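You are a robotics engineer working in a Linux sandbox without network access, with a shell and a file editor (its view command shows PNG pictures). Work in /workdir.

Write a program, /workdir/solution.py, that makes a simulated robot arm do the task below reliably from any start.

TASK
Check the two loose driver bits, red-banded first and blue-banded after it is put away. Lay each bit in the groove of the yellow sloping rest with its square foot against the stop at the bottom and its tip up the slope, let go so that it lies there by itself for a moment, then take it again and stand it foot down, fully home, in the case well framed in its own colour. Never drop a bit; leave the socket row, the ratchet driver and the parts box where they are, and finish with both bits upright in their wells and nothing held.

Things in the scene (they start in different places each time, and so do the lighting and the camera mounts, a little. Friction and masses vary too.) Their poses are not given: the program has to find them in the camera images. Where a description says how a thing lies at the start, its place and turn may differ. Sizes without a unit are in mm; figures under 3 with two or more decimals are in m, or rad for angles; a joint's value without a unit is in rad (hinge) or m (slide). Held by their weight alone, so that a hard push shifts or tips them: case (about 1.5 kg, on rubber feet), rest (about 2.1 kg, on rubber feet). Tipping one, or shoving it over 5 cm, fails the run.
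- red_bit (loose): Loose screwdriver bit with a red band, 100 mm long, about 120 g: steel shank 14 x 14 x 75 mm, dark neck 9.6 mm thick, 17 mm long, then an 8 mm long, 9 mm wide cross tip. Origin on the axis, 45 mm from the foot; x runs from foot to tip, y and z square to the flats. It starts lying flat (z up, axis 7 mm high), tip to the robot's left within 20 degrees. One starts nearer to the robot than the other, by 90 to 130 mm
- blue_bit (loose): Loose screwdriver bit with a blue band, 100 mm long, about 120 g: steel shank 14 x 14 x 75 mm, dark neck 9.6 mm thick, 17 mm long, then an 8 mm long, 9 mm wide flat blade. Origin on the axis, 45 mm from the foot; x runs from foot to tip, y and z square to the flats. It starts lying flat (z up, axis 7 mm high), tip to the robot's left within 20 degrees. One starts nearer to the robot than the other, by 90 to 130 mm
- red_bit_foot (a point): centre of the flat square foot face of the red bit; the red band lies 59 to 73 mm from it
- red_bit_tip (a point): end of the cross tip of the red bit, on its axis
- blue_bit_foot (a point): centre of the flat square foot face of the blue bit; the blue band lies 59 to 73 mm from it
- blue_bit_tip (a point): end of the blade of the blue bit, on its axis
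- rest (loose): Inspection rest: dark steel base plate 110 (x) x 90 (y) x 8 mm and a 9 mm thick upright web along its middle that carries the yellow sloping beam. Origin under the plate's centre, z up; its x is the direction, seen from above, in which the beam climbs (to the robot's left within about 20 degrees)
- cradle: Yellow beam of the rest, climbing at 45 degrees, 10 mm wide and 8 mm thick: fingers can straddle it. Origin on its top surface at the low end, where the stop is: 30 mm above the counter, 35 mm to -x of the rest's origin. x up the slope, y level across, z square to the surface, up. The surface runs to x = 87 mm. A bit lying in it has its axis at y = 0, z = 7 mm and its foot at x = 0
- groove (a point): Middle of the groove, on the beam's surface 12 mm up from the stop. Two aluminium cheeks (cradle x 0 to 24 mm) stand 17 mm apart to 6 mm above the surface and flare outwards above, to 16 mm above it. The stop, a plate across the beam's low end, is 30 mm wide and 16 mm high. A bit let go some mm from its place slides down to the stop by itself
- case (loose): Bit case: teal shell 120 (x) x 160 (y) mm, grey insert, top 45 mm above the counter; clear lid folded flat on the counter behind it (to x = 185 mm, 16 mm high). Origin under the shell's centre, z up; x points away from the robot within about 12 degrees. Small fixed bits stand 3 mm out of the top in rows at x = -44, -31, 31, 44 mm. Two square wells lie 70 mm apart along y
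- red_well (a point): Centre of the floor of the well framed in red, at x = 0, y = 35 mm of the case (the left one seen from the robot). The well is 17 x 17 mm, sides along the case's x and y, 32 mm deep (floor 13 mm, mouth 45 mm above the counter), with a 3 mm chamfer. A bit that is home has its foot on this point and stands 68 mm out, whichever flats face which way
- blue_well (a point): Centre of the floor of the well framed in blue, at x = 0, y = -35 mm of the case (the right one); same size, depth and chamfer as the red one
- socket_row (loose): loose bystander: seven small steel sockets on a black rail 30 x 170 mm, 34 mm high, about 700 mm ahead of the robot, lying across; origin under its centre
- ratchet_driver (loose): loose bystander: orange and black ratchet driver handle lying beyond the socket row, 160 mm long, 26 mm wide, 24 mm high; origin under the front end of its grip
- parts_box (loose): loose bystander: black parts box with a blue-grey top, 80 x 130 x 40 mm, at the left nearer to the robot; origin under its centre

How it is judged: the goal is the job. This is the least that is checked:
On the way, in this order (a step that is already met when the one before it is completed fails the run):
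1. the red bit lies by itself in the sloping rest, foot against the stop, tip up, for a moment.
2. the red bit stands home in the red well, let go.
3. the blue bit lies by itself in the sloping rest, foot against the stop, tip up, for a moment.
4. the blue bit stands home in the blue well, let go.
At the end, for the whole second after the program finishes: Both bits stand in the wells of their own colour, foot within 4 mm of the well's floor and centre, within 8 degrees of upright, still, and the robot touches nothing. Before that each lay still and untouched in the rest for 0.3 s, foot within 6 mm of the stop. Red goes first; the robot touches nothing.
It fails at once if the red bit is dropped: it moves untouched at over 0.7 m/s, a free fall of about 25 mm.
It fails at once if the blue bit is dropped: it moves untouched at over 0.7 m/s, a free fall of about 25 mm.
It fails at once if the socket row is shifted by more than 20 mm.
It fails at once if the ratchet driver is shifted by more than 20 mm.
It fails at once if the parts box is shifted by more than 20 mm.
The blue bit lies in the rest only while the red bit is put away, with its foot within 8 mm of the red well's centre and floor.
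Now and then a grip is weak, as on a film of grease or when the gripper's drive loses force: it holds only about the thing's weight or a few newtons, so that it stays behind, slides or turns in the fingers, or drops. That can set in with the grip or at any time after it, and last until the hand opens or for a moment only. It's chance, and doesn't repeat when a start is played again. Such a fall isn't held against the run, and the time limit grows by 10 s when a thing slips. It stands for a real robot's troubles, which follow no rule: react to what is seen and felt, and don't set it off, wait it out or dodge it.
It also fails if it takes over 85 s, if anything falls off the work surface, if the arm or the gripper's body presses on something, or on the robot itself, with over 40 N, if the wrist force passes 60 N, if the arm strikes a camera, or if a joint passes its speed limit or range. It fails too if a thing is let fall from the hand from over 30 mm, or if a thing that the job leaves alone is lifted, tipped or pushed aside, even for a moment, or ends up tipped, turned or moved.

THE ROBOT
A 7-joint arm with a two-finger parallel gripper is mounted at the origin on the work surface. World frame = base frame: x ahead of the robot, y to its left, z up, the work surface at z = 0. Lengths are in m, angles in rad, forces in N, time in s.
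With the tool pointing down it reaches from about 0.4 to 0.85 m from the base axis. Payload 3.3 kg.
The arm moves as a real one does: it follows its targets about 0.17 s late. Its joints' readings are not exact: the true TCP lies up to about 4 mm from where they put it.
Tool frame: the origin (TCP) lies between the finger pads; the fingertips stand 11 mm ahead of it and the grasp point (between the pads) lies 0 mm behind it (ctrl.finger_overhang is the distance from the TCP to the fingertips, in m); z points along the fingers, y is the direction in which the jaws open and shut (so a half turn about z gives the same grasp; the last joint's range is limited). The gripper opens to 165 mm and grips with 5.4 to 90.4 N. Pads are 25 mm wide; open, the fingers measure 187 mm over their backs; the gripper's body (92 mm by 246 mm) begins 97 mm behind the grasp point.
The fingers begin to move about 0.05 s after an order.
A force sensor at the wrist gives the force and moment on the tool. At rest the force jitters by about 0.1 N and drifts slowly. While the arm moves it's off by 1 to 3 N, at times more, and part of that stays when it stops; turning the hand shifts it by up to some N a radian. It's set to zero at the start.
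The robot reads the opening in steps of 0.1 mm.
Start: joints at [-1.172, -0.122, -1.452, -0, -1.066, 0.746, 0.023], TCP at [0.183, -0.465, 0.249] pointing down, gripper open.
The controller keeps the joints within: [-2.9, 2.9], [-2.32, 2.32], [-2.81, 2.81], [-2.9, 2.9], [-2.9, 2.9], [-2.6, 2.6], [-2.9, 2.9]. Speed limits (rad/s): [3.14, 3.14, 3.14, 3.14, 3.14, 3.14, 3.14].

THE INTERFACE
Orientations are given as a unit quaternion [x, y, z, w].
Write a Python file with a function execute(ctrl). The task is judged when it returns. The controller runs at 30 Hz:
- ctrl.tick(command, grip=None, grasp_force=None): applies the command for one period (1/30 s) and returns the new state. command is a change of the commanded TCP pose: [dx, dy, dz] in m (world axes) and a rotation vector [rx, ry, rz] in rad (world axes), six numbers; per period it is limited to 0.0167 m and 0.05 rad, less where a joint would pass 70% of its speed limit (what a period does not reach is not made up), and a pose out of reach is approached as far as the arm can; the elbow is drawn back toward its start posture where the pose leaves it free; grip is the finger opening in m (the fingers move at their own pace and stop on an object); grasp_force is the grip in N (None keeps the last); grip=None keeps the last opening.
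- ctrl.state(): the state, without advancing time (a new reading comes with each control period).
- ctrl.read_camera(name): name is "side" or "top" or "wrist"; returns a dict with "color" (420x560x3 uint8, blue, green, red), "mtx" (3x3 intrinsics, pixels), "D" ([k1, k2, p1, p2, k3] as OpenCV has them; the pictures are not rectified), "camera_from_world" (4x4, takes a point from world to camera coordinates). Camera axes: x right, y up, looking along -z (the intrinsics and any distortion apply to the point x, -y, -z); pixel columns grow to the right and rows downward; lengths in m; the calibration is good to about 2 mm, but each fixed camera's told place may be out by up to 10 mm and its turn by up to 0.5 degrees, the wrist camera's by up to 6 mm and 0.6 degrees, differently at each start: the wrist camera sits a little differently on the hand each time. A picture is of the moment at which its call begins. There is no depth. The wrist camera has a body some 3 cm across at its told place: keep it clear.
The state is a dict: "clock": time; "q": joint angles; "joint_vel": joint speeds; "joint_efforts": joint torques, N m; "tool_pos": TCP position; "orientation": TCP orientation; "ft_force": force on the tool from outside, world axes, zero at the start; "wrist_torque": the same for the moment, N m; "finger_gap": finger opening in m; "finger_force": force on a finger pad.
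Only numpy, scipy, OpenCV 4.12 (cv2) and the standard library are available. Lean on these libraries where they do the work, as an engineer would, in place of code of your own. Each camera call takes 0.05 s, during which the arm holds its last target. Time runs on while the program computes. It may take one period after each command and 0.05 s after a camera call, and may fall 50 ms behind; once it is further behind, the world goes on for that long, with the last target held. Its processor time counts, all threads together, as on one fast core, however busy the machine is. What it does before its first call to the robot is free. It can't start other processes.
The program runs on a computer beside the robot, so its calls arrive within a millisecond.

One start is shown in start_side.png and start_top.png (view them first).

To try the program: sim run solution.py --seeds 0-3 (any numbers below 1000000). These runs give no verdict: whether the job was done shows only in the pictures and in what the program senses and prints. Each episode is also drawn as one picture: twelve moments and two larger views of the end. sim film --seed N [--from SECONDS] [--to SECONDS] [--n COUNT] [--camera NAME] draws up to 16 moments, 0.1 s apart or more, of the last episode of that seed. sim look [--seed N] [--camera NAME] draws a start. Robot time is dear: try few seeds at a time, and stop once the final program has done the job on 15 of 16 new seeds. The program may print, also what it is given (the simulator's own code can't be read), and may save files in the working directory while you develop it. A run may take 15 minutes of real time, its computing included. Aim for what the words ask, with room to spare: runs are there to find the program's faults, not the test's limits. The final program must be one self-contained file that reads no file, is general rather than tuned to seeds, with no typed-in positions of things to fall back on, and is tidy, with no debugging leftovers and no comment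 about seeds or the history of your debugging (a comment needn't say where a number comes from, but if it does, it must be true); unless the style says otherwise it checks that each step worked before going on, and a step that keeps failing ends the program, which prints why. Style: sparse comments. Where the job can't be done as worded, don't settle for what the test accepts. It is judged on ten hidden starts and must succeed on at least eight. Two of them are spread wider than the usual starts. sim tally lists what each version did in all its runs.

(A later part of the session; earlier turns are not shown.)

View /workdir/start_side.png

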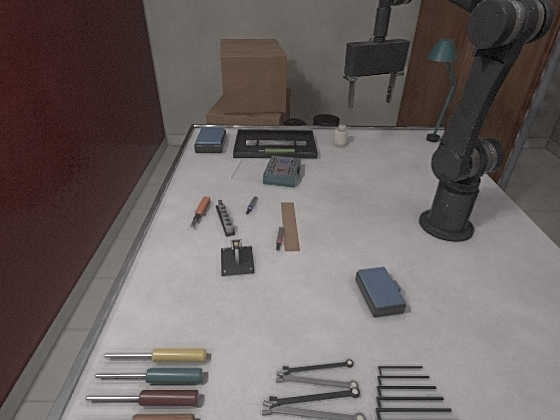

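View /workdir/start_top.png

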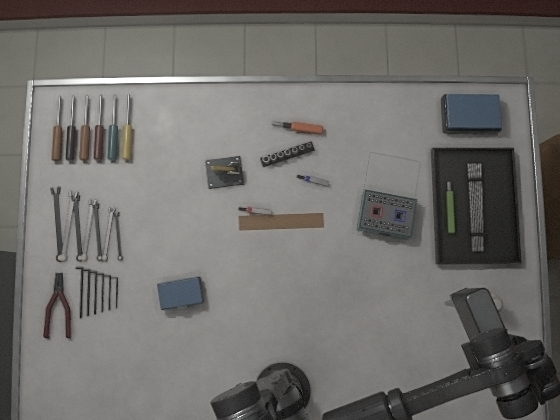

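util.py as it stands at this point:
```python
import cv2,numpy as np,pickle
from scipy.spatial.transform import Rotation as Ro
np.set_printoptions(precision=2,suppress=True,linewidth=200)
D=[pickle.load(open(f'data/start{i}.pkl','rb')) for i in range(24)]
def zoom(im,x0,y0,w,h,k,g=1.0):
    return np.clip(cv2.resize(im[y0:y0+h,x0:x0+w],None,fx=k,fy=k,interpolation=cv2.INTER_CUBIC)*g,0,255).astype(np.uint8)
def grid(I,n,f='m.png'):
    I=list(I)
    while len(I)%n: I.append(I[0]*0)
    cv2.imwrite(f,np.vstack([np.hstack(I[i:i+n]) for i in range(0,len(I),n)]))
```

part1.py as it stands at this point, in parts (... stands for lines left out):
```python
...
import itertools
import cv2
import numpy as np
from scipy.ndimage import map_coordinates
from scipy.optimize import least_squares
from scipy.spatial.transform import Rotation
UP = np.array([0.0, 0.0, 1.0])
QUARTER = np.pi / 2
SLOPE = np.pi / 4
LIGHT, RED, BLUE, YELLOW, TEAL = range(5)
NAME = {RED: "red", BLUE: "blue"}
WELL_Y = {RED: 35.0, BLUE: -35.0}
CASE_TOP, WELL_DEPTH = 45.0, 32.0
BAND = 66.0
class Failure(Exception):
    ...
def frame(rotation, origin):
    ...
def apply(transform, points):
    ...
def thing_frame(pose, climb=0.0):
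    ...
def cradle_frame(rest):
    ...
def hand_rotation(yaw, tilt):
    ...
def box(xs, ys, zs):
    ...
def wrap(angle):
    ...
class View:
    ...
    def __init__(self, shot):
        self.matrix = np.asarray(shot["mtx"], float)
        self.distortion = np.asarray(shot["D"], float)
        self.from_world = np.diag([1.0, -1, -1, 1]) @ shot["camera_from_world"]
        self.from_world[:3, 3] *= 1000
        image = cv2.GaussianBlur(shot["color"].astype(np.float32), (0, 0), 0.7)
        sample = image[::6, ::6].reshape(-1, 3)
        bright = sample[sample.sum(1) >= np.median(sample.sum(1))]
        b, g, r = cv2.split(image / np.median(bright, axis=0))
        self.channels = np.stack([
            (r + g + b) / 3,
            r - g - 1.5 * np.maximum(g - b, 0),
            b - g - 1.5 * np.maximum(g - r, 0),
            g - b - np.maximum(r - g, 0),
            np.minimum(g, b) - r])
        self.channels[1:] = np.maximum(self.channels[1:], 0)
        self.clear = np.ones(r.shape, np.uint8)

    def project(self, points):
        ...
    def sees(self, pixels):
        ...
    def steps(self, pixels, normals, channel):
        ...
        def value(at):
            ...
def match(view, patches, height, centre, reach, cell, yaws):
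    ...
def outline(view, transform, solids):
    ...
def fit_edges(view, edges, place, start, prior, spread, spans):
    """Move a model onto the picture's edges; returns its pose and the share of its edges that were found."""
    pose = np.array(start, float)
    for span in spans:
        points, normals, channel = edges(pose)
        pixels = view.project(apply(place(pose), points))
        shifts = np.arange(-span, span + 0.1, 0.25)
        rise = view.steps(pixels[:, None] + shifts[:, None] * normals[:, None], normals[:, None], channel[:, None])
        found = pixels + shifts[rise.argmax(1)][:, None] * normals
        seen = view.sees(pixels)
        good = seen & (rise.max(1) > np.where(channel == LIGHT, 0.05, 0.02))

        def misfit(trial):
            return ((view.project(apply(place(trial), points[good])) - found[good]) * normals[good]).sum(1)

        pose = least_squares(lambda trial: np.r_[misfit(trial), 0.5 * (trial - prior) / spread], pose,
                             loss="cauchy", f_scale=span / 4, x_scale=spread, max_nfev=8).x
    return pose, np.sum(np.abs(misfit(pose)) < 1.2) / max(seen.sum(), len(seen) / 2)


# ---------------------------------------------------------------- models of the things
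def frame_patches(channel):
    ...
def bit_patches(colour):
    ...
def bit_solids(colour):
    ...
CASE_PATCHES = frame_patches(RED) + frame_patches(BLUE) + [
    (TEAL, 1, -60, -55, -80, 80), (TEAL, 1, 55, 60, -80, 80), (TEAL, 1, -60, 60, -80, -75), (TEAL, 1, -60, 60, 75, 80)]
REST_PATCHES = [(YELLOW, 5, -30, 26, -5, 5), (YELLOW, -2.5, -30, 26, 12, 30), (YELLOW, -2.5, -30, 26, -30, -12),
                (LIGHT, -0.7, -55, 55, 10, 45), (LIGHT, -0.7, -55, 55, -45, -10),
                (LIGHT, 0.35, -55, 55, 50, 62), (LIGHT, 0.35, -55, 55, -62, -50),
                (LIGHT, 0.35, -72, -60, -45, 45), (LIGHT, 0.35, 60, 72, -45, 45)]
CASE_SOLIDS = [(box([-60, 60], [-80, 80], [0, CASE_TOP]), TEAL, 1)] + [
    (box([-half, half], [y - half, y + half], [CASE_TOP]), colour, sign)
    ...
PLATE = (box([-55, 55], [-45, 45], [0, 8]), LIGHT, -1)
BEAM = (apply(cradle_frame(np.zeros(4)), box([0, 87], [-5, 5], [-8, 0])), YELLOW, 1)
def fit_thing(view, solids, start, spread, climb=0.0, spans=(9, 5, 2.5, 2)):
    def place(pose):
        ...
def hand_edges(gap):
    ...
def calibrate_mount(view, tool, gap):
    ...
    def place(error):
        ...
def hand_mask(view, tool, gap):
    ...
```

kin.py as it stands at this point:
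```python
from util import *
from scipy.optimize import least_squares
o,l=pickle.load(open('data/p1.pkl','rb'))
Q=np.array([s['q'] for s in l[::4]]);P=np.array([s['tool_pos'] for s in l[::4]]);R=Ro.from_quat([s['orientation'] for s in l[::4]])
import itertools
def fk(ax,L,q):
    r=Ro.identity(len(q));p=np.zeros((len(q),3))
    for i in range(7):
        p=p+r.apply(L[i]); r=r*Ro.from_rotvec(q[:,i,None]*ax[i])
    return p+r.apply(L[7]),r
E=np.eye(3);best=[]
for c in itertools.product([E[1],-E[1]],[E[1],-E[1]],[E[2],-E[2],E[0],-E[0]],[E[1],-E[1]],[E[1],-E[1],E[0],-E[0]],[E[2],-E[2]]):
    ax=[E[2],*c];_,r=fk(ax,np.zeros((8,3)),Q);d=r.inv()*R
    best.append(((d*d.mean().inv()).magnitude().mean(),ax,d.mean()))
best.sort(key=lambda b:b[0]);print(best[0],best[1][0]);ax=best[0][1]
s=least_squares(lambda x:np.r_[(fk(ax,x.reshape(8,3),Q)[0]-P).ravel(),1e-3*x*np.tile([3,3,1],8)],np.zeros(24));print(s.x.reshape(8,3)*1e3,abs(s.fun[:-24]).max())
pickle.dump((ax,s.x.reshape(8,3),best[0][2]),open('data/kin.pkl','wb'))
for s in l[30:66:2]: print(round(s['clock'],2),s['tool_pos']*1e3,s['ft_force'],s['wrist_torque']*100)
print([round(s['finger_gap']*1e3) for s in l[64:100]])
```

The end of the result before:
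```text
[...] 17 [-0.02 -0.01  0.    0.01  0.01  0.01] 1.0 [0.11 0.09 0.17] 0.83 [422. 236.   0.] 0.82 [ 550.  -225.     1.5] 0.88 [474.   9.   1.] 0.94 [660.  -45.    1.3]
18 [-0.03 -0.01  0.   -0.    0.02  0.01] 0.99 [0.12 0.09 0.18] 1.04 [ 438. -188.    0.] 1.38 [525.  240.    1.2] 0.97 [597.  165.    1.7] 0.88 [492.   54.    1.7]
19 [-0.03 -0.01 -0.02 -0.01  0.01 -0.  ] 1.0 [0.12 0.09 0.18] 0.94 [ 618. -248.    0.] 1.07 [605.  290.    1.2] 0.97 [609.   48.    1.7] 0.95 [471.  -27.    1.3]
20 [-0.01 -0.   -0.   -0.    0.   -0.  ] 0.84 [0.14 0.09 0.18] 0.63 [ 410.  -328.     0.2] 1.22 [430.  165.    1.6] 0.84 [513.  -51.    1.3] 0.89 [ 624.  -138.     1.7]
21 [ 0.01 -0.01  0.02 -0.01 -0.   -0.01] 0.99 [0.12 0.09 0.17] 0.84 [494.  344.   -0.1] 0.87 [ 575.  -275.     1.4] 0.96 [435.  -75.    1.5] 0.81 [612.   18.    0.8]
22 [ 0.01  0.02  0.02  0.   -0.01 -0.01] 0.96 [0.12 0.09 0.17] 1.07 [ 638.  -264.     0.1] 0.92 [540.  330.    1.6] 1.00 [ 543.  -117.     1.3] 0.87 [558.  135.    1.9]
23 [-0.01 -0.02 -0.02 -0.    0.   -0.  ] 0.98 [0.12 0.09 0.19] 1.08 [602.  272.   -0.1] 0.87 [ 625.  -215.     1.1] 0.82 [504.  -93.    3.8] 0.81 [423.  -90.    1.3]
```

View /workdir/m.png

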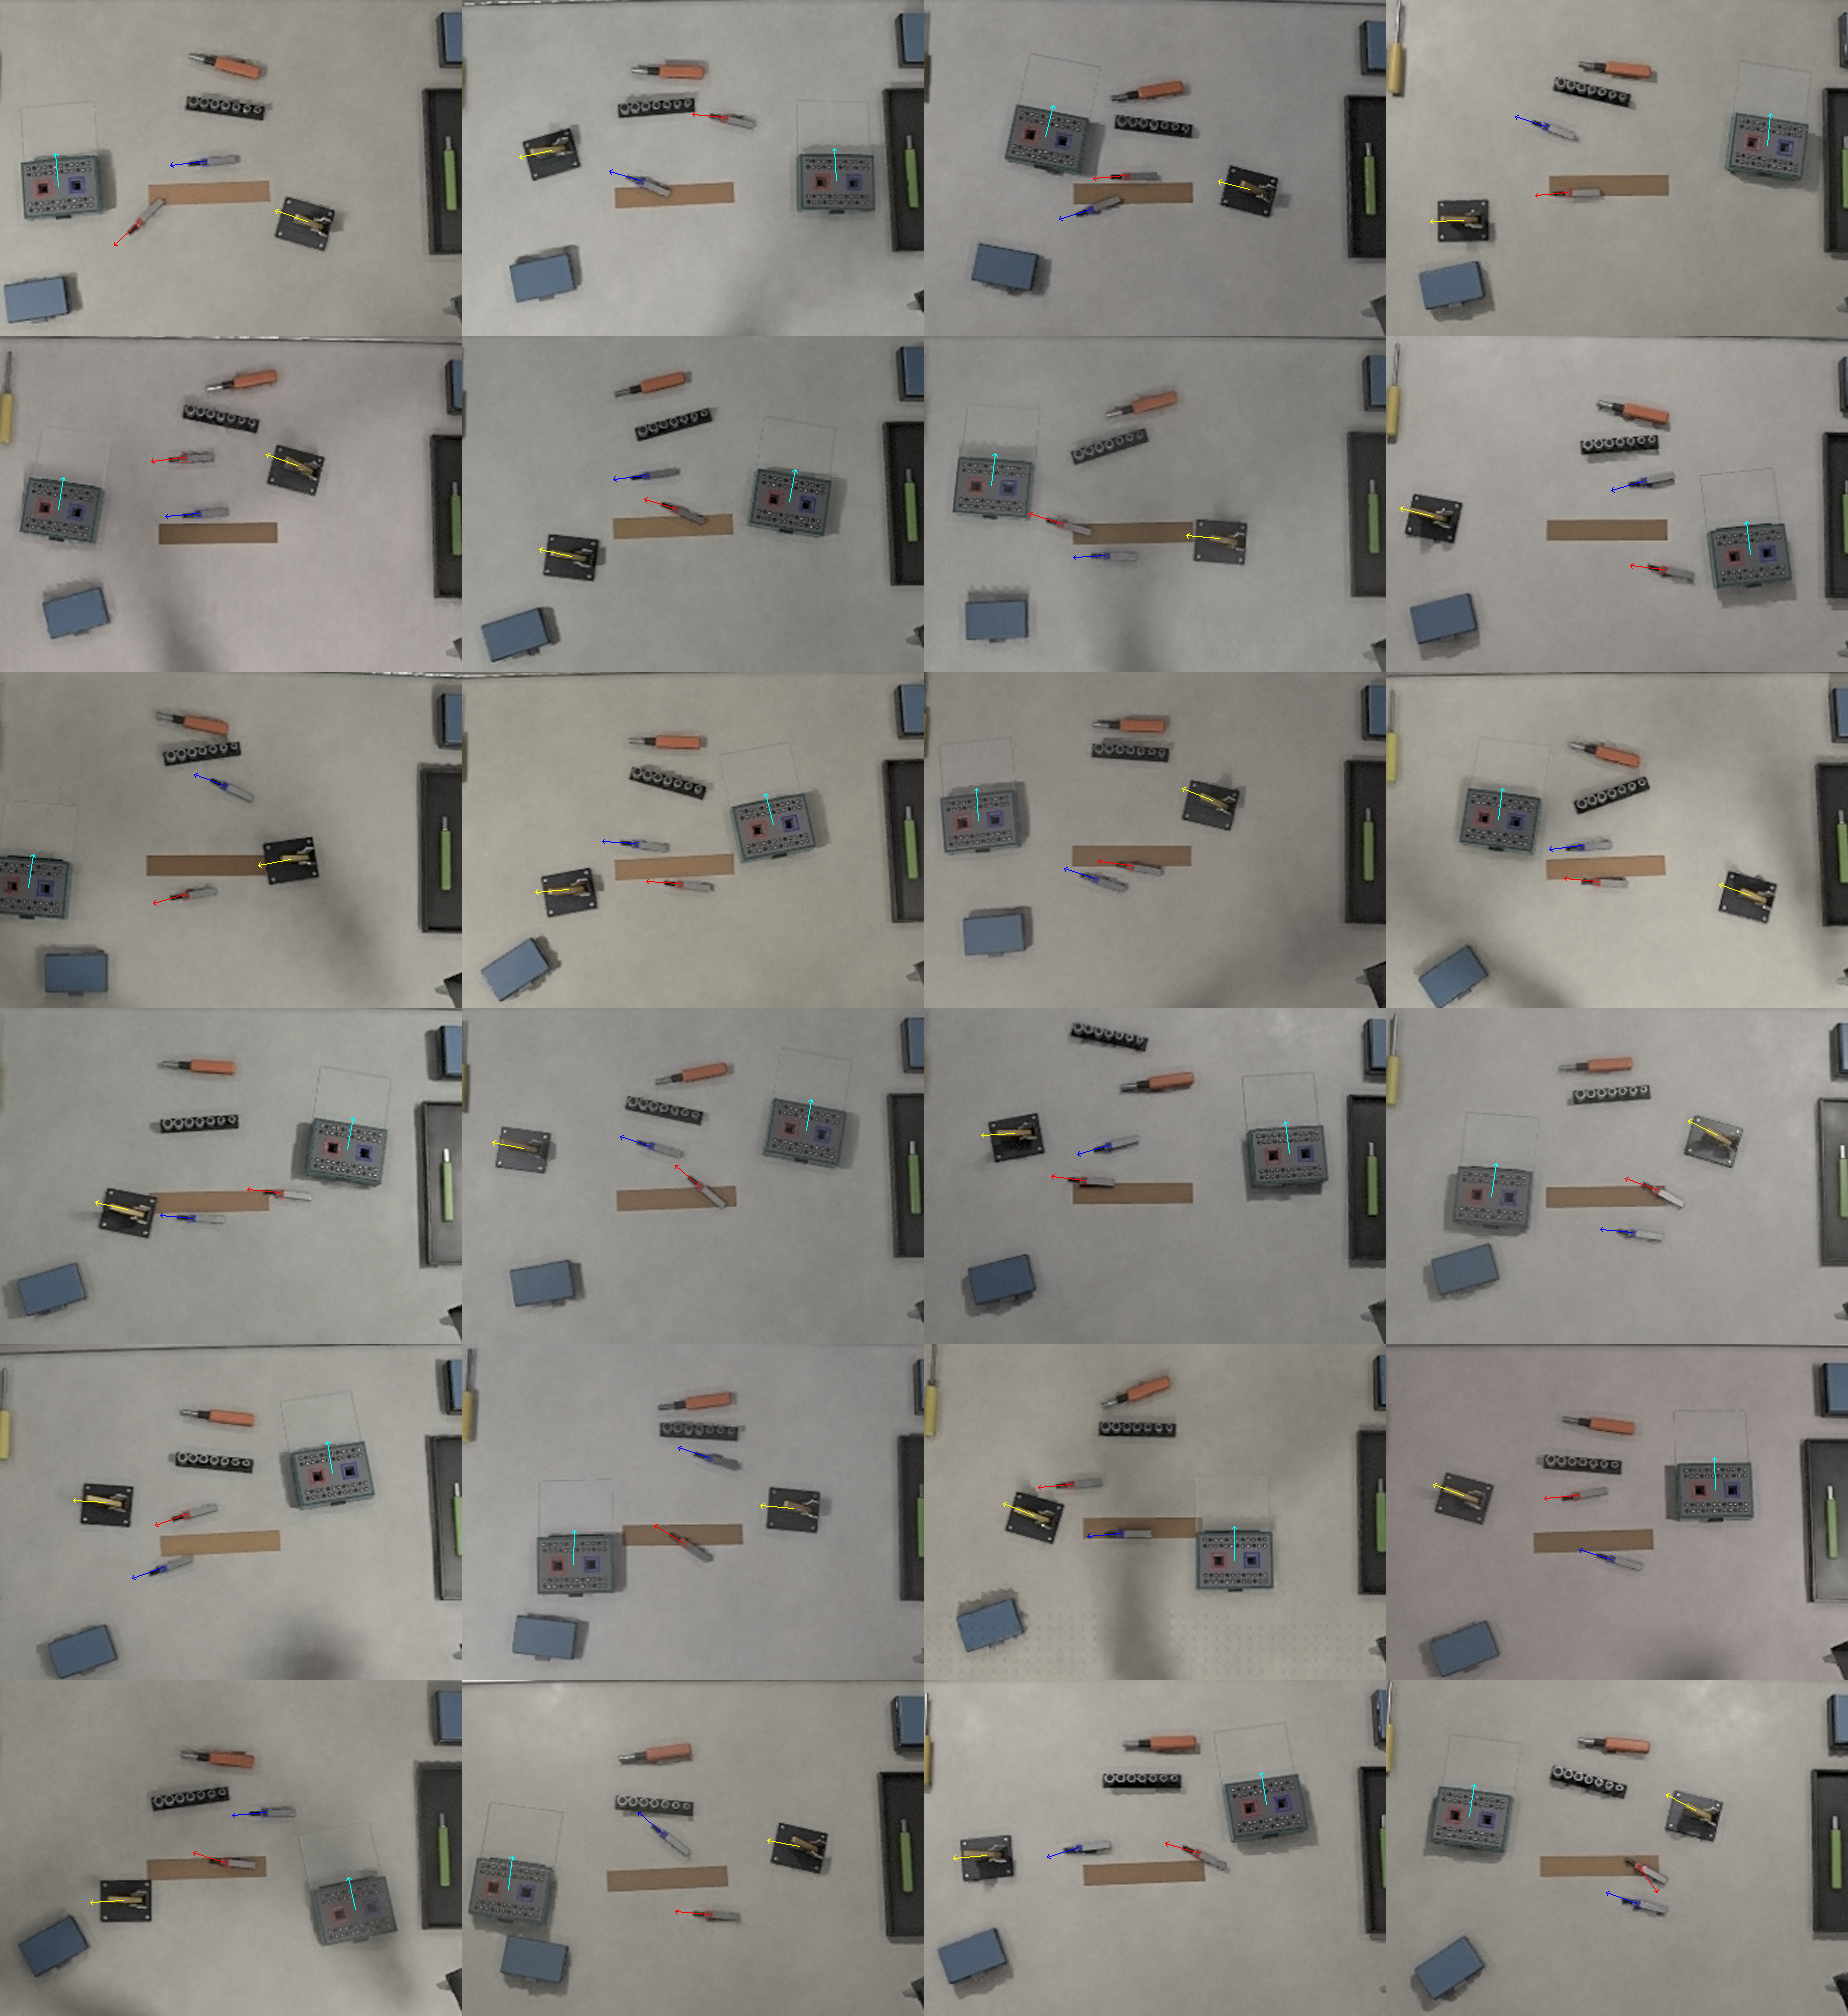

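```bash
cd /workdir; cat > probe2.py <<'E'

import pickle,zlib
class Arm:
    def __init__(s,ctrl):
        s.ctrl=ctrl;s.state=ctrl.state();s.pose=s.measured();s.grip=None;s.log=[]
    def measured(s):
        R=Rotation.from_quat(s.state['orientation']).as_matrix();yaw=np.arctan2(R[1,1],R[0,1])
        if hasattr(s,'pose'): yaw=s.pose[3]+wrap(yaw-s.pose[3])
        return np.r_[s.state['tool_pos']*1e3,yaw,np.arctan2(R[2,0],-R[2,2])]
    def tool(s): return frame(Rotation.from_quat(s.state['orientation']),s.state['tool_pos']*1e3)
    def step(s,p,fix=np.zeros(3)):
        r=(hand_rotation(*p[3:])*hand_rotation(*s.pose[3:]).inv()).as_rotvec()
        s.state=s.ctrl.tick(np.r_[(p[:3]-s.pose[:3])/1e3,r+fix],grip=s.grip);s.pose=np.array(p);s.log.append(s.state)
    def wait(s,n):
        for _ in range(n): s.step(s.pose)
    def go(s,p):
        a=s.pose;d=p-a;n=int(max(np.linalg.norm(d[:3])/14,np.linalg.norm(d[3:])/.04)*1.5+6)
        for u in np.linspace(0,1,n+1)[1:]: s.step(a+d*u*u*(3-2*u))
        s.wait(14);e=s.pose[:3]-s.state['tool_pos']*1e3;r=(hand_rotation(*p[3:])*Rotation.from_quat(s.state['orientation']).inv()).as_rotvec()
        print('  err',e,np.degrees(r))
        if np.linalg.norm(e)>1.5: s.state=s.ctrl.tick(np.r_[e/1e3,r]);s.wait(12)
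def execute(ctrl):
    np.set_printoptions(precision=2,suppress=True,linewidth=200)
    arm=Arm(ctrl);out=[];w=ctrl.read_camera('wrist');t=ctrl.read_camera('top')
    mount,sh=calibrate_mount(View(w),arm.tool(),arm.state['finger_gap']*1e3)
    v=View(t);a=((570,0),(260,480))
    c=match(v,CASE_PATCHES,45,*a,4,np.radians(np.arange(-36,37,6)))[1];r=match(v,REST_PATCHES,30,*a,5,np.radians(np.arange(30,151,8)))[1]
    b=[match(v,bit_patches(k),10,*a,3,np.radians(np.arange(18,170,12)))[1] for k in (RED,BLUE)]
    arm.grip=.034
    def look(name,p,yaw,tilt,off):
        arm.go(np.r_[p-hand_rotation(yaw,tilt).apply(off),yaw,tilt]);arm.state=ctrl.state();shot=ctrl.read_camera('wrist')
        v=View(shot);v.from_world=mount@np.linalg.inv(arm.tool());v.clear=hand_mask(v,arm.tool(),arm.state['finger_gap']*1e3)
        out.append((name,shot,arm.state,p));return v
    for k,(yaw,tilt,d) in enumerate([(0,0,90),(0,0,60),(1.57,0,90),(3,0,90),(0,.39,80),(0,.7,90)]):
        v=look('case',np.r_[c[:2],45],c[2]+yaw,tilt,[-58,-65,d])
        if k==0: m=match(v,CASE_PATCHES,45,c[:2],(36,36),2,c[2]+np.radians([-6,-3,0,3,6]));case=np.r_[m[1][:2],0,m[1][2]];print(c,m)
        f=fit_thing(v,CASE_SOLIDS,case,np.array([10,10,5,.1]));print('case',f);c=f[0][[0,1,3]]
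    def touch(p,yaw,speed):
        arm.go(np.r_[p[:2],p[2]+80,yaw,0]);arm.go(np.r_[p[:2],p[2]+11+7,yaw,0]);f0=arm.state['ft_force'];L=[]
        for i in range(60):
            arm.step(arm.pose-[0,0,speed/30,0,0]);f=arm.state['ft_force']-f0;L.append((arm.pose[2]-11,arm.state['tool_pos'][2]*1e3-11,f[2]))
            if f[2]>4:break
        arm.step(np.r_[arm.pose[:2],arm.state['tool_pos'][2]*1e3,arm.pose[3:]])
        for i in range(12): arm.wait(1);L.append((arm.pose[2]-11,arm.state['tool_pos'][2]*1e3-11,(arm.state['ft_force']-f0)[2]))
        print(np.array(L)[-24:].T);arm.go(arm.pose+[0,0,90,0,0])
    touch(np.r_[c[:2],45],c[2],10)
    for k,q in zip((RED,BLUE),b):
        v=look('bit%d'%k,np.r_[q[:2],7],q[2]-QUARTER,0,[-55,-32,70])
        m=match(v,bit_patches(k),12,q[:2],(36,36),1.5,np.radians(np.arange(0,360,8)));print(q,m,fit_thing(v,bit_solids(k),np.r_[m[1][:2],7,m[1][2]],np.array([5,5,1,.1]),spans=(5,2.5,2)))
    for k,(yaw,tilt,d) in enumerate([(0,0,95),(1.57,0,95),(3,0,95),(0,-.39,95),(0,.78,80)]):
        v=look('rest',np.r_[r[:2],30],r[2]-QUARTER+yaw,tilt,[-62,-55,d])
        if k==0: m=match(v,REST_PATCHES,25,r[:2],(36,36),2,r[2]+np.radians(np.arange(-12,13,3)));rest=np.r_[m[1][:2],0,m[1][2]];print(r,m)
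        f=fit_thing(v,[PLATE,BEAM],rest,np.array([10,10,5,.1]));print('rest',f);r=f[0][[0,1,3]]
    arm.go(np.r_[r[:2],140,r[2]-QUARTER,0]);arm.grip=.06
    touch(np.r_[apply(thing_frame(f[0]),[20,0,0])[:2],8],r[2]-QUARTER,15)
    pickle.dump((out,mount),open('data/c_%d.pkl'%zlib.crc32(t['color'].tobytes()),'wb'))
E
cat part1.py probe2.py > probe.py; sim run probe.py --seeds 1-2; ls data/c_*
```

```text
seed 1: ran (46.54 s, 1.16 s of it while the program computed)
  peaks (forces smoothed over 0.04 s; joint_speed as a share of its limit): {'wrist_N': 8.08, 'joint_speed': 0.48}
  printed:
      err [-0.07  0.96 -2.7 ] [ 0.32 -0.07 -0.02]
    [ 514. -328.    0.] (1.2427682876586914, array([ 518.  , -348.  ,   -0.05]))
    case (array([ 517.01, -348.7 ,   -2.29,   -0.04]), np.float64(0.9615384615384616))
      err [1.08 1.08 0.56] [-0.05 -0.07  0.15]
    case (array([ 517.3 , -348.14,   -2.04,   -0.04]), np.float64(0.9027355623100304))
      err [-1.62 -0.07 -0.47] [-0.12  0.08 -0.1 ]
    case (array([ 519.53, -348.12,   -3.03,   -0.04]), np.float64(0.9493243243243243))
      err [ 0.02 -0.85  0.12] [ 0.04 -0.02 -0.07]
    case (array([ 520.19, -345.85,   -2.16,   -0.04]), np.float64(0.9834983498349835))
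      err [-0.31 -0.44  0.03] [ 0.02  0.05 -0.02]
    case (array([ 517.92, -347.7 ,   -1.56,   -0.04]), np.float64(0.9241379310344827))
      err [-0.09 -0.85 -0.69] [ 0.04  0.08 -0.02]
    case (array([ 518.13, -347.04,   -1.68,   -0.04]), np.float64(0.8458781362007168))
      err [-0.32 -1.03  0.24] [-0.09 -0.01 -0.08]
      err [-0.53 -0.39 -0.49] [ 0.02  0.08 -0.05]
    [[45.33 45.   44.67 44.33 44.   43.67 43.33 43.   42.67 42.33 42.   41.67 43.78 43.78 43.78 43.78 43.78 43.78 43.78 43.78 43.78 43.78 43.78 43.78]
     [46.86 46.53 46.19 45.85 45.52 45.18 44.84 44.51 44.18 43.83 43.82 43.78 43.75 43.75 43.74 43.76 43.75 43.74 43.75 43.75 43.74 43.74 43.74 43.73]
     [ 0.02  0.15 -0.12  0.08  0.18  0.15  0.08 -0.11  0.13  0.71  2.75  5.34  6.83  6.61  6.81  6.91  7.    7.32  7.55  7.41  7.64  7.61  7.99  8.19]]
      err [ 1.04 -1.22  0.9 ] [-0.12 -0.16 -0.05]
      err [-0.18  0.77 -1.15] [0.12 0.04 0.03]
    [663.   -96.     1.36] (1.1332350969314575, array([ 667.5 , -115.5 ,    1.26])) (array([ 666.82, -115.29,    6.53,    1.31]), np.float64(0.8461538461538461))
      err [-1.34  0.67 -0.77] [0.11 0.15 0.03]
    [528.    90.     1.36] (1.1454408168792725, array([529.5 ,  70.5 ,   0.98])) (array([529.61,  69.72,   6.86,   0.98]), np.float64(0.4716981132075472))
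      err [ 0.88 -0.97 -0.1 ] [-0.03  0.01 -0.13]
    [595.   280.     1.78] (1.4676461219787598, array([595.  , 262.  ,   1.88]))
    rest (array([597.51, 264.  ,  -1.9 ,   1.83]), np.float64(0.9037037037037037))
      err [ 0.    0.11 -0.1 ] [ 0.01  0.   -0.02]
    rest (array([599.45, 265.08,  -2.71,   1.84]), np.float64(0.9777777777777777))
      err [ 0.23 -0.17 -0.1 ] [ 0.   -0.01 -0.05]
    rest (array([598.96, 267.97,  -2.56,   1.83]), np.float64(0.8656716417910447))
      err [ 0.31 -0.6  -0.26] [ 0.01  0.04 -0.07]
    rest (array([597.78, 262.8 ,  -2.82,   1.83]), np.float64(0.8307692307692308))
      err [ 0.08 -0.07 -0.31] [ 0.04  0.08 -0.  ]
    rest (array([598.69, 264.68,  -1.7 ,   1.84]), np.float64(0.6940298507462687))
      err [ 0.72 -0.23 -0.01] [ 0.   -0.09 -0.07]
      err [ 0.64 -1.49 -0.62] [-0.03  0.03 -0.18]
      err [-0.74  1.24  0.11] [0.04 0.02 0.14]
    [[10.5  10.    9.5   9.    8.5   8.    7.5   7.    6.5   6.    5.5   5.    6.88  6.88  6.88  6.88  6.88  6.88  6.88  6.88  6.88  6.88  6.88  6.88]
     [12.51 11.99 11.45 10.91 10.39  9.87  9.35  8.83  8.33  7.83  7.32  6.88  6.88  6.87  6.88  6.88  6.88  6.87  6.88  6.88  6.88  6.87  6.88  6.88]
     [ 0.09 -0.08 -0.21 -0.01  0.12 -0.07 -0.14 -0.01 -0.19 -0.01  0.28  6.19  6.23  6.52  6.15  6.16  6.3   6.23  6.34  6.3   6.12  6.14  6.12  6.  ]]
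      err [0.68 1.85 1.2 ] [ 0.13 -0.19  0.14]
seed 2: ran (44.32 s, 0.87 s of it while the program computed)
  peaks (forces smoothed over 0.04 s; joint_speed as a share of its limit): {'wrist_N': 7.55, 'joint_speed': 0.52}
  printed:
      err [-0.36  1.03 -2.67] [ 0.33 -0.08 -0.04]
    [630.   192.    -0.21] (1.368391990661621, array([614.  , 184.  ,  -0.21]))
    case (array([612.56, 185.13,  -1.83,  -0.18]), np.float64(0.9619047619047619))
      err [-0.75  0.61 -0.31] [-0.02  0.03  0.06]
    case (array([612.99, 185.36,  -1.84,  -0.19]), np.float64(0.9176829268292683))
      err [-0.23  0.03  0.11] [-0.02 -0.01 -0.01]
    case (array([614.63, 184.69,  -2.99,  -0.18]), np.float64(0.9898648648648649))
      err [-0.44  0.67  0.13] [-0.01 -0.01  0.07]
    case (array([614.95, 187.3 ,  -3.14,  -0.18]), np.float64(0.9664429530201343))
      err [-1.06  0.43  0.04] [0.   0.07 0.07]
    case (array([613.21, 186.7 ,  -2.22,  -0.18]), np.float64(0.8914473684210527))
      err [-0.96  0.03 -1.04] [0.04 0.15 0.05]
    case (array([613.94, 187.23,  -1.09,  -0.18]), np.float64(0.8718861209964412))
      err [0.23 0.33 0.31] [-0.04 -0.07  0.01]
      err [-0.86  0.14 -0.29] [-0.03  0.07  0.02]
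    [[46.   45.67 45.33 45.   44.67 44.33 44.   43.67 43.33 43.   42.67 42.33 43.87 43.87 43.87 43.87 43.87 43.87 43.87 43.87 43.87 43.87 43.87 43.87]
     [47.5  47.15 46.81 46.47 46.14 45.79 45.46 45.12 44.79 44.46 44.11 43.87 43.89 43.88 43.87 43.88 43.88 43.88 43.88 43.88 43.88 43.88 43.87 43.87]
     [ 0.03  0.01 -0.28 -0.31 -0.28  0.04 -0.15 -0.08 -0.29 -0.09 -0.22  4.43  3.8   4.37  4.42  4.46  4.3   4.18  4.36  4.65  4.34  4.54  4.48  4.43]]
      err [0.78 0.71 1.05] [ 0.05 -0.18  0.03]
      err [-0.34  0.22 -0.43] [ 0.   -0.    0.02]
    [552.    18.     1.57] (1.3449647426605225, array([537.  ,  15.  ,   1.54])) (array([536.28,  14.83,  -2.24,   1.59]), np.float64(0.9375))
      err [-0.43  0.14  0.17] [-0.02 -0.   -0.  ]
    [477.    93.     1.78] (1.3223501443862915, array([465.  ,  88.5 ,   1.95])) (array([462.64,  89.92, -10.05,   1.94]), np.float64(0.9361702127659575))
      err [-0.06  0.02  0.15] [-0.   -0.01  0.02]
    [ 525.   -250.      1.36] (1.0190660953521729, array([ 505.  , -254.  ,    1.41]))
    rest (array([ 508.74, -254.11,   -3.32,    1.32]), np.float64(0.7761194029850746))
      err [-0.45  0.14  0.05] [-0.02 -0.02 -0.02]
    rest (array([ 511.25, -253.31,   -3.37,    1.32]), np.float64(0.9090909090909091))
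      err [0.   0.15 0.24] [-0.02 -0.    0.05]
    rest (array([ 512.16, -250.82,   -2.51,    1.32]), np.float64(0.7611940298507462))
      err [-0.64 -0.4   0.07] [-0.02  0.05 -0.03]
    rest (array([ 507.99, -254.96,   -2.89,    1.32]), np.float64(0.6793893129770993))
      err [-0.43  0.36 -0.17] [0.06 0.01 0.01]
    rest (array([ 511.3 , -251.05,   -2.14,    1.32]), np.float64(0.5895522388059702))
      err [ 0.41 -0.48  0.36] [-0.12 -0.12 -0.03]
      err [-0.97 -0.68 -0.39] [-0.02  0.05 -0.11]
      err [-0.46  0.73 -0.3 ] [0.01 0.05 0.06]
    [[10.    9.5   9.    8.5   8.    7.5   7.    6.5   6.    5.5   5.    4.5   6.84  6.84  6.84  6.84  6.84  6.84  6.84  6.84  6.84  6.84  6.84  6.84]
     [12.34 11.82 11.3  10.78 10.27  9.76  9.25  8.75  8.24  7.74  7.23  6.84  6.82  6.82  6.83  6.83  6.83  6.83  6.83  6.83  6.82  6.83  6.83  6.83]
     [ 0.39  0.34  0.27  0.22  0.18  0.05  0.04 -0.07  0.18  0.4   0.12  6.62  7.78  7.73  7.76  7.57  7.45  7.74  7.39  7.85  7.75  7.5   7.63  7.56]]
      err [ 0.73 -0.38  0.73] [-0.06 -0.17 -0.02]
seed 1 drawn, picture: /workdir/pics/film_52_1.png
seed 2 drawn, picture: /workdir/pics/film_52_2.png
2 run
data/c_3392952943.pkl
data/c_891252204.pkl
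```

```bash
cd /workdir; python3 - <<'E'
s=open('part1.py').read()
a=s.index("        pose = least_squares(lambda trial");b=s.index("    return pose, np.sum(np.abs")
s=s[:a]+'''        def residuals(trial):
            return np.r_[span / 4 * np.arcsinh(misfit(trial) * 4 / span), (trial - prior) / spread]

        pose = least_squares(residuals, pose, x_scale=spread, max_nfev=8).x
'''+s[b:]
open('part1.py','w').write(s)
E
cat > t2.py <<'E'
from util import *
from part1 import *
import glob
def mk(shot,st,mount):
    T=frame(Ro.from_quat(st['orientation']),st['tool_pos']*1e3);v=View(shot);v.from_world=mount@np.linalg.inv(T);v.clear=hand_mask(v,T,st['finger_gap']*1e3);return v
def overlay(v,shot,T,solids,k=2):
    im=shot['color'].copy();im[v.clear==0,1]//=2;im=zoom(im,200,0,280,260,k,1.2);P,n,c=outline(v,T,solids)
    for u in v.project(apply(T,P)): cv2.circle(im,tuple(np.round((u+.5-[200,0])*k-.5).astype(int)),0,(0,255,0),-1)
    return im
if __name__=='__main__':
  I=[];R=[]
  for f in sorted(glob.glob('data/c_*')):
    out,mount=pickle.load(open(f,'rb'));last={};rec=[]
    for i,(name,shot,st,p) in enumerate(out):
        v=mk(shot,st,mount)
        if name=='case': pat,z,sol,yw=CASE_PATCHES,45,CASE_SOLIDS,np.arange(-21,21,3)
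        elif name=='rest': pat,z,sol,yw=REST_PATCHES,25,[PLATE,BEAM],np.arange(60,120,3)
        else: k=int(name[3]);pat,z,sol,yw=bit_patches(k),12,bit_solids(k),np.arange(0,360,8)
        if name not in last: m=match(v,pat,z,p[:2],(36,36),2,np.radians(yw));last[name]=np.r_[m[1][:2],6*(name[0]=='b'),m[1][2]]
        q,sh=fit_thing(v,sol,last[name],np.array([10,10,5,.1]) if name[0]!='b' else np.array([5,5,.5,.2]));last[name]=q;print(name,q,sh);rec.append((name,q))
        if i in(0,4,6,7,8,11): I.append(overlay(v,shot,thing_frame(q),sol))
    R.append(rec)
  grid(I,3);pickle.dump(R,open('data/fits.pkl','wb'))
E
python3 t2.py
```

View /workdir/m.png

```text
case [ 517.01 -348.68   -2.31   -0.04] 0.972027972027972
case [ 517.24 -348.12   -2.31   -0.04] 0.9027355623100304
case [ 519.52 -348.12   -3.03   -0.04] 0.9527027027027027
case [ 520.21 -345.81   -2.4    -0.04] 0.9735099337748344
case [ 517.87 -347.56   -1.93   -0.04] 0.9344827586206896
case [ 518.13 -347.04   -1.66   -0.04] 0.8458781362007168
bit1 [ 666.8  -115.32    5.97    1.31] 0.8461538461538461
bit2 [529.6   69.84   6.     0.97] 0.5094339622641509
rest [597.54 263.99  -1.8    1.83] 0.9037037037037037
rest [599.46 265.1   -2.72   1.83] 0.9777777777777777
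rest [598.95 267.87  -2.23   1.83] 0.8656716417910447
rest [597.74 262.82  -2.84   1.83] 0.8384615384615385
rest [599.02 263.92  -1.15   1.83] 0.6865671641791045
case [612.54 185.11  -1.9   -0.18] 0.9587301587301588
case [612.96 185.35  -1.98  -0.18] 0.9298780487804879
case [614.63 184.71  -3.06  -0.18] 0.9932432432432432
case [614.96 187.32  -3.25  -0.18] 0.9630872483221476
case [613.22 186.69  -2.18  -0.18] 0.8754098360655738
case [613.95 187.27  -1.14  -0.18] 0.8718861209964412
bit1 [537.15  14.2    5.89   1.59] 0.9615384615384616
bit2 [464.53  88.82   5.88   1.94] 0.7884615384615384
rest [ 508.77 -254.08   -3.11    1.32] 0.7835820895522388
rest [ 511.21 -253.42   -3.69    1.32] 0.9015151515151515
rest [ 512.11 -251.45   -3.38    1.32] 0.753731343283582
rest [ 508.   -254.98   -2.98    1.32] 0.6870229007633588
rest [ 511.29 -250.99   -2.28    1.32] 0.5970149253731343
```

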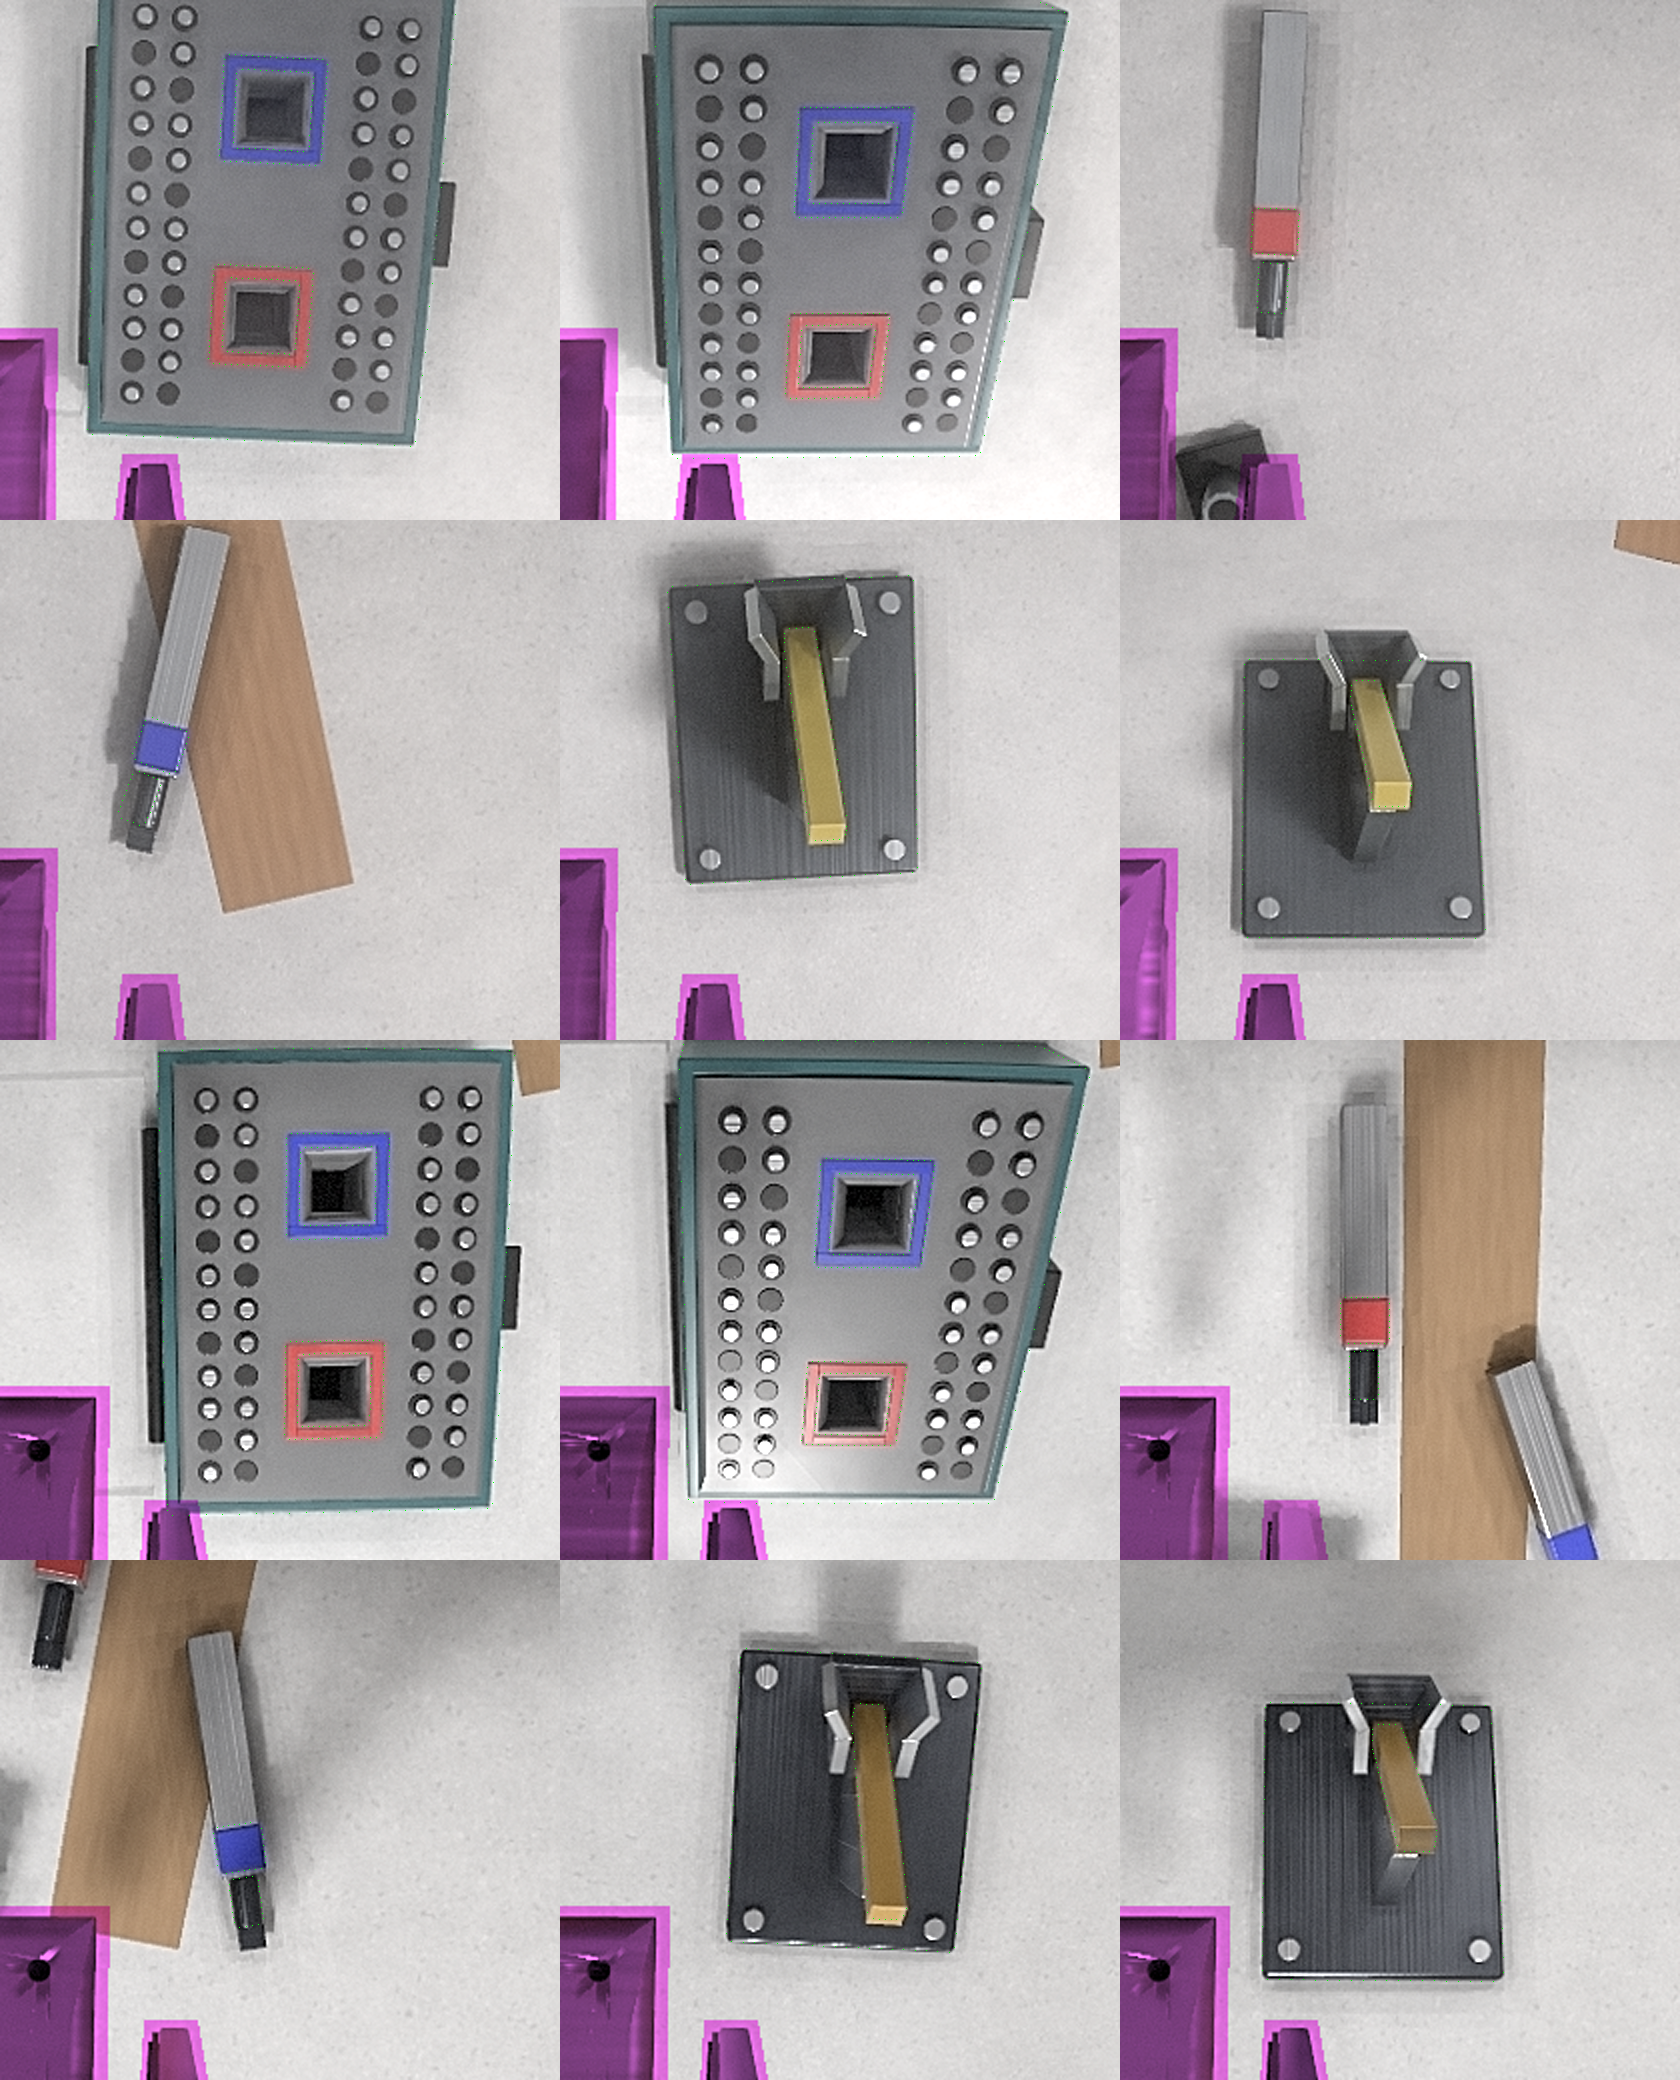

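```bash
cd /workdir; sed -i 's/g - b - np.maximum(r - g, 0),/g - b - 0.5 * np.maximum(r - g, 0),/' part1.py; python3 t2.py >/dev/null; cat > ba.py <<'E'
from t2 import *
ax,L,_=pickle.load(open('data/kin.pkl','rb'));L=L*1e3
def fk(q):
    r=Ro.identity();p=np.zeros(3)
    for i in range(7): p=p+r.apply(L[i]); r=r*Ro.from_rotvec(q[i]*ax[i])
    return frame(r,p+r.apply(L[7]))
F=pickle.load(open('data/fits.pkl','rb'));obs=[];x0=[]
for si,f in enumerate(sorted(glob.glob('data/c_*'))):
    out,mount=pickle.load(open(f,'rb'))
    for (name,shot,st,p),(_,q) in zip(out,F[si]):
        if name[0]=='b':continue
        v=mk(shot,st,mount);sol=CASE_SOLIDS if name=='case' else [PLATE,BEAM];T=thing_frame(q)
        for k,so in enumerate(sol):
            P,n,c=outline(v,T,[so]);u=v.project(apply(T,P));sh=np.arange(-2,2.01,.1);r=v.steps(u[:,None]+sh[:,None]*n[:,None],n[:,None],c[:,None]);ok=r.max(1)>.03
            obs.append((si,int(name=='rest'),v,mount,st['q'],P[ok],n[ok],(u+n*sh[r.argmax(1)][:,None])[ok],k+5*(name=='rest')))
    x0+=[F[si][0][1],F[si][8][1]]
K0=obs[0][2].matrix.copy();d0=obs[0][2].distortion.copy()
for label,sj,si_ in [('no joints',1e-5,1e-3),('joints',.003,1e-3),('joints+intr',.003,1)]:
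    sig=np.r_[.7,.7,.7,1,1,1, np.array([3,3,3,.01])*si_, np.full(14,sj), np.ones(7)*1, np.tile([50,50,.5,1],4)]
    mu=np.r_[np.zeros(31),(np.array(x0)*[1,1,0,1]).ravel()];mu[33::4]=0 if sj>1e-4 else -1.2
    def res(x):
        r=[(x-mu)/sig];c=np.array([0,0,11.]);R=Ro.from_rotvec(x[3:6],degrees=True);G=frame(R,c+x[:3]-R.apply(c));cache={}
        for s,o,v,mount,q,P,n,u,k in obs:
            if id(v) not in cache: cache[id(v)]=np.linalg.inv(fk(q+x[10+7*s:17+7*s]))
            v.from_world=mount@G@cache[id(v)];v.matrix=K0+np.array([[x[6],0,x[7]],[0,x[6],x[8]],[0,0,0]]);v.distortion=d0+[x[9],0,0,0,0]
            e=((v.project(apply(thing_frame(x[31+8*s+4*o:35+8*s+4*o]),P))-u)*n).sum(1)-x[24+k];r.append(np.arcsinh(e*2)/2/1.5)
        return np.concatenate(r)
    s=least_squares(res,mu,x_scale=sig,max_nfev=12);x=s.x
    print(label,s.cost,'gauge',x[:6],'intr',x[6:10],'\n joints',x[10:24]*1e3,'\n grow',x[24:31],'\n',x[31:].reshape(4,4))
E
python3 ba.py
```

```text
no joints 265.64924503712035 gauge [-1.05 -0.04  0.64  0.08 -0.5   0.39] intr [-0.  0. -0. -0.] 
 joints [-0.  0.  0. -0.  0. -0. -0. -0.  0.  0. -0.  0. -0.  0.] 
 grow [-1.45 -0.54  0.14 -0.59  0.08  0.66 -0.17] 
 [[ 518.48 -347.09    0.32   -0.03]
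 [ 598.19  265.83    0.09    1.84]
 [ 613.94  186.27    0.67   -0.18]
 [ 510.36 -252.44    0.3     1.33]]
joints 128.3744049300415 gauge [-0.57 -0.31 -0.48  0.02 -0.67  0.2 ] intr [ 0.  0. -0. -0.] 
 joints [ 0.   -0.02  1.58 -3.25  0.55 -2.23 -0.98  0.01  1.18  2.84 -3.43  2.75  0.8   0.87] 
 grow [-1.35 -0.53  0.17 -0.59  0.08  0.59 -0.2 ] 
 [[ 519.44 -349.77    0.29   -0.04]
 [ 600.95  265.19   -0.43    1.84]
 [ 616.72  185.24    0.03   -0.18]
 [ 512.02 -255.07   -0.19    1.32]]
joints+intr 124.1799322152654 gauge [-0.61  0.14 -0.16 -0.08 -0.79  0.17] intr [ 1.3   0.87  0.51 -0.01] 
 joints [ 0.   -0.06  1.65 -3.21  0.59 -2.46 -1.17  0.01  1.12  2.83 -3.5   2.61  0.55  1.08] 
 grow [-1.26 -0.55  0.18 -0.57  0.07  0.63 -0.22] 
 [[ 519.59 -349.86    0.26   -0.04]
 [ 601.09  265.28   -0.43    1.84]
 [ 616.78  185.2     0.04   -0.18]
 [ 512.03 -255.13   -0.2     1.32]]
```

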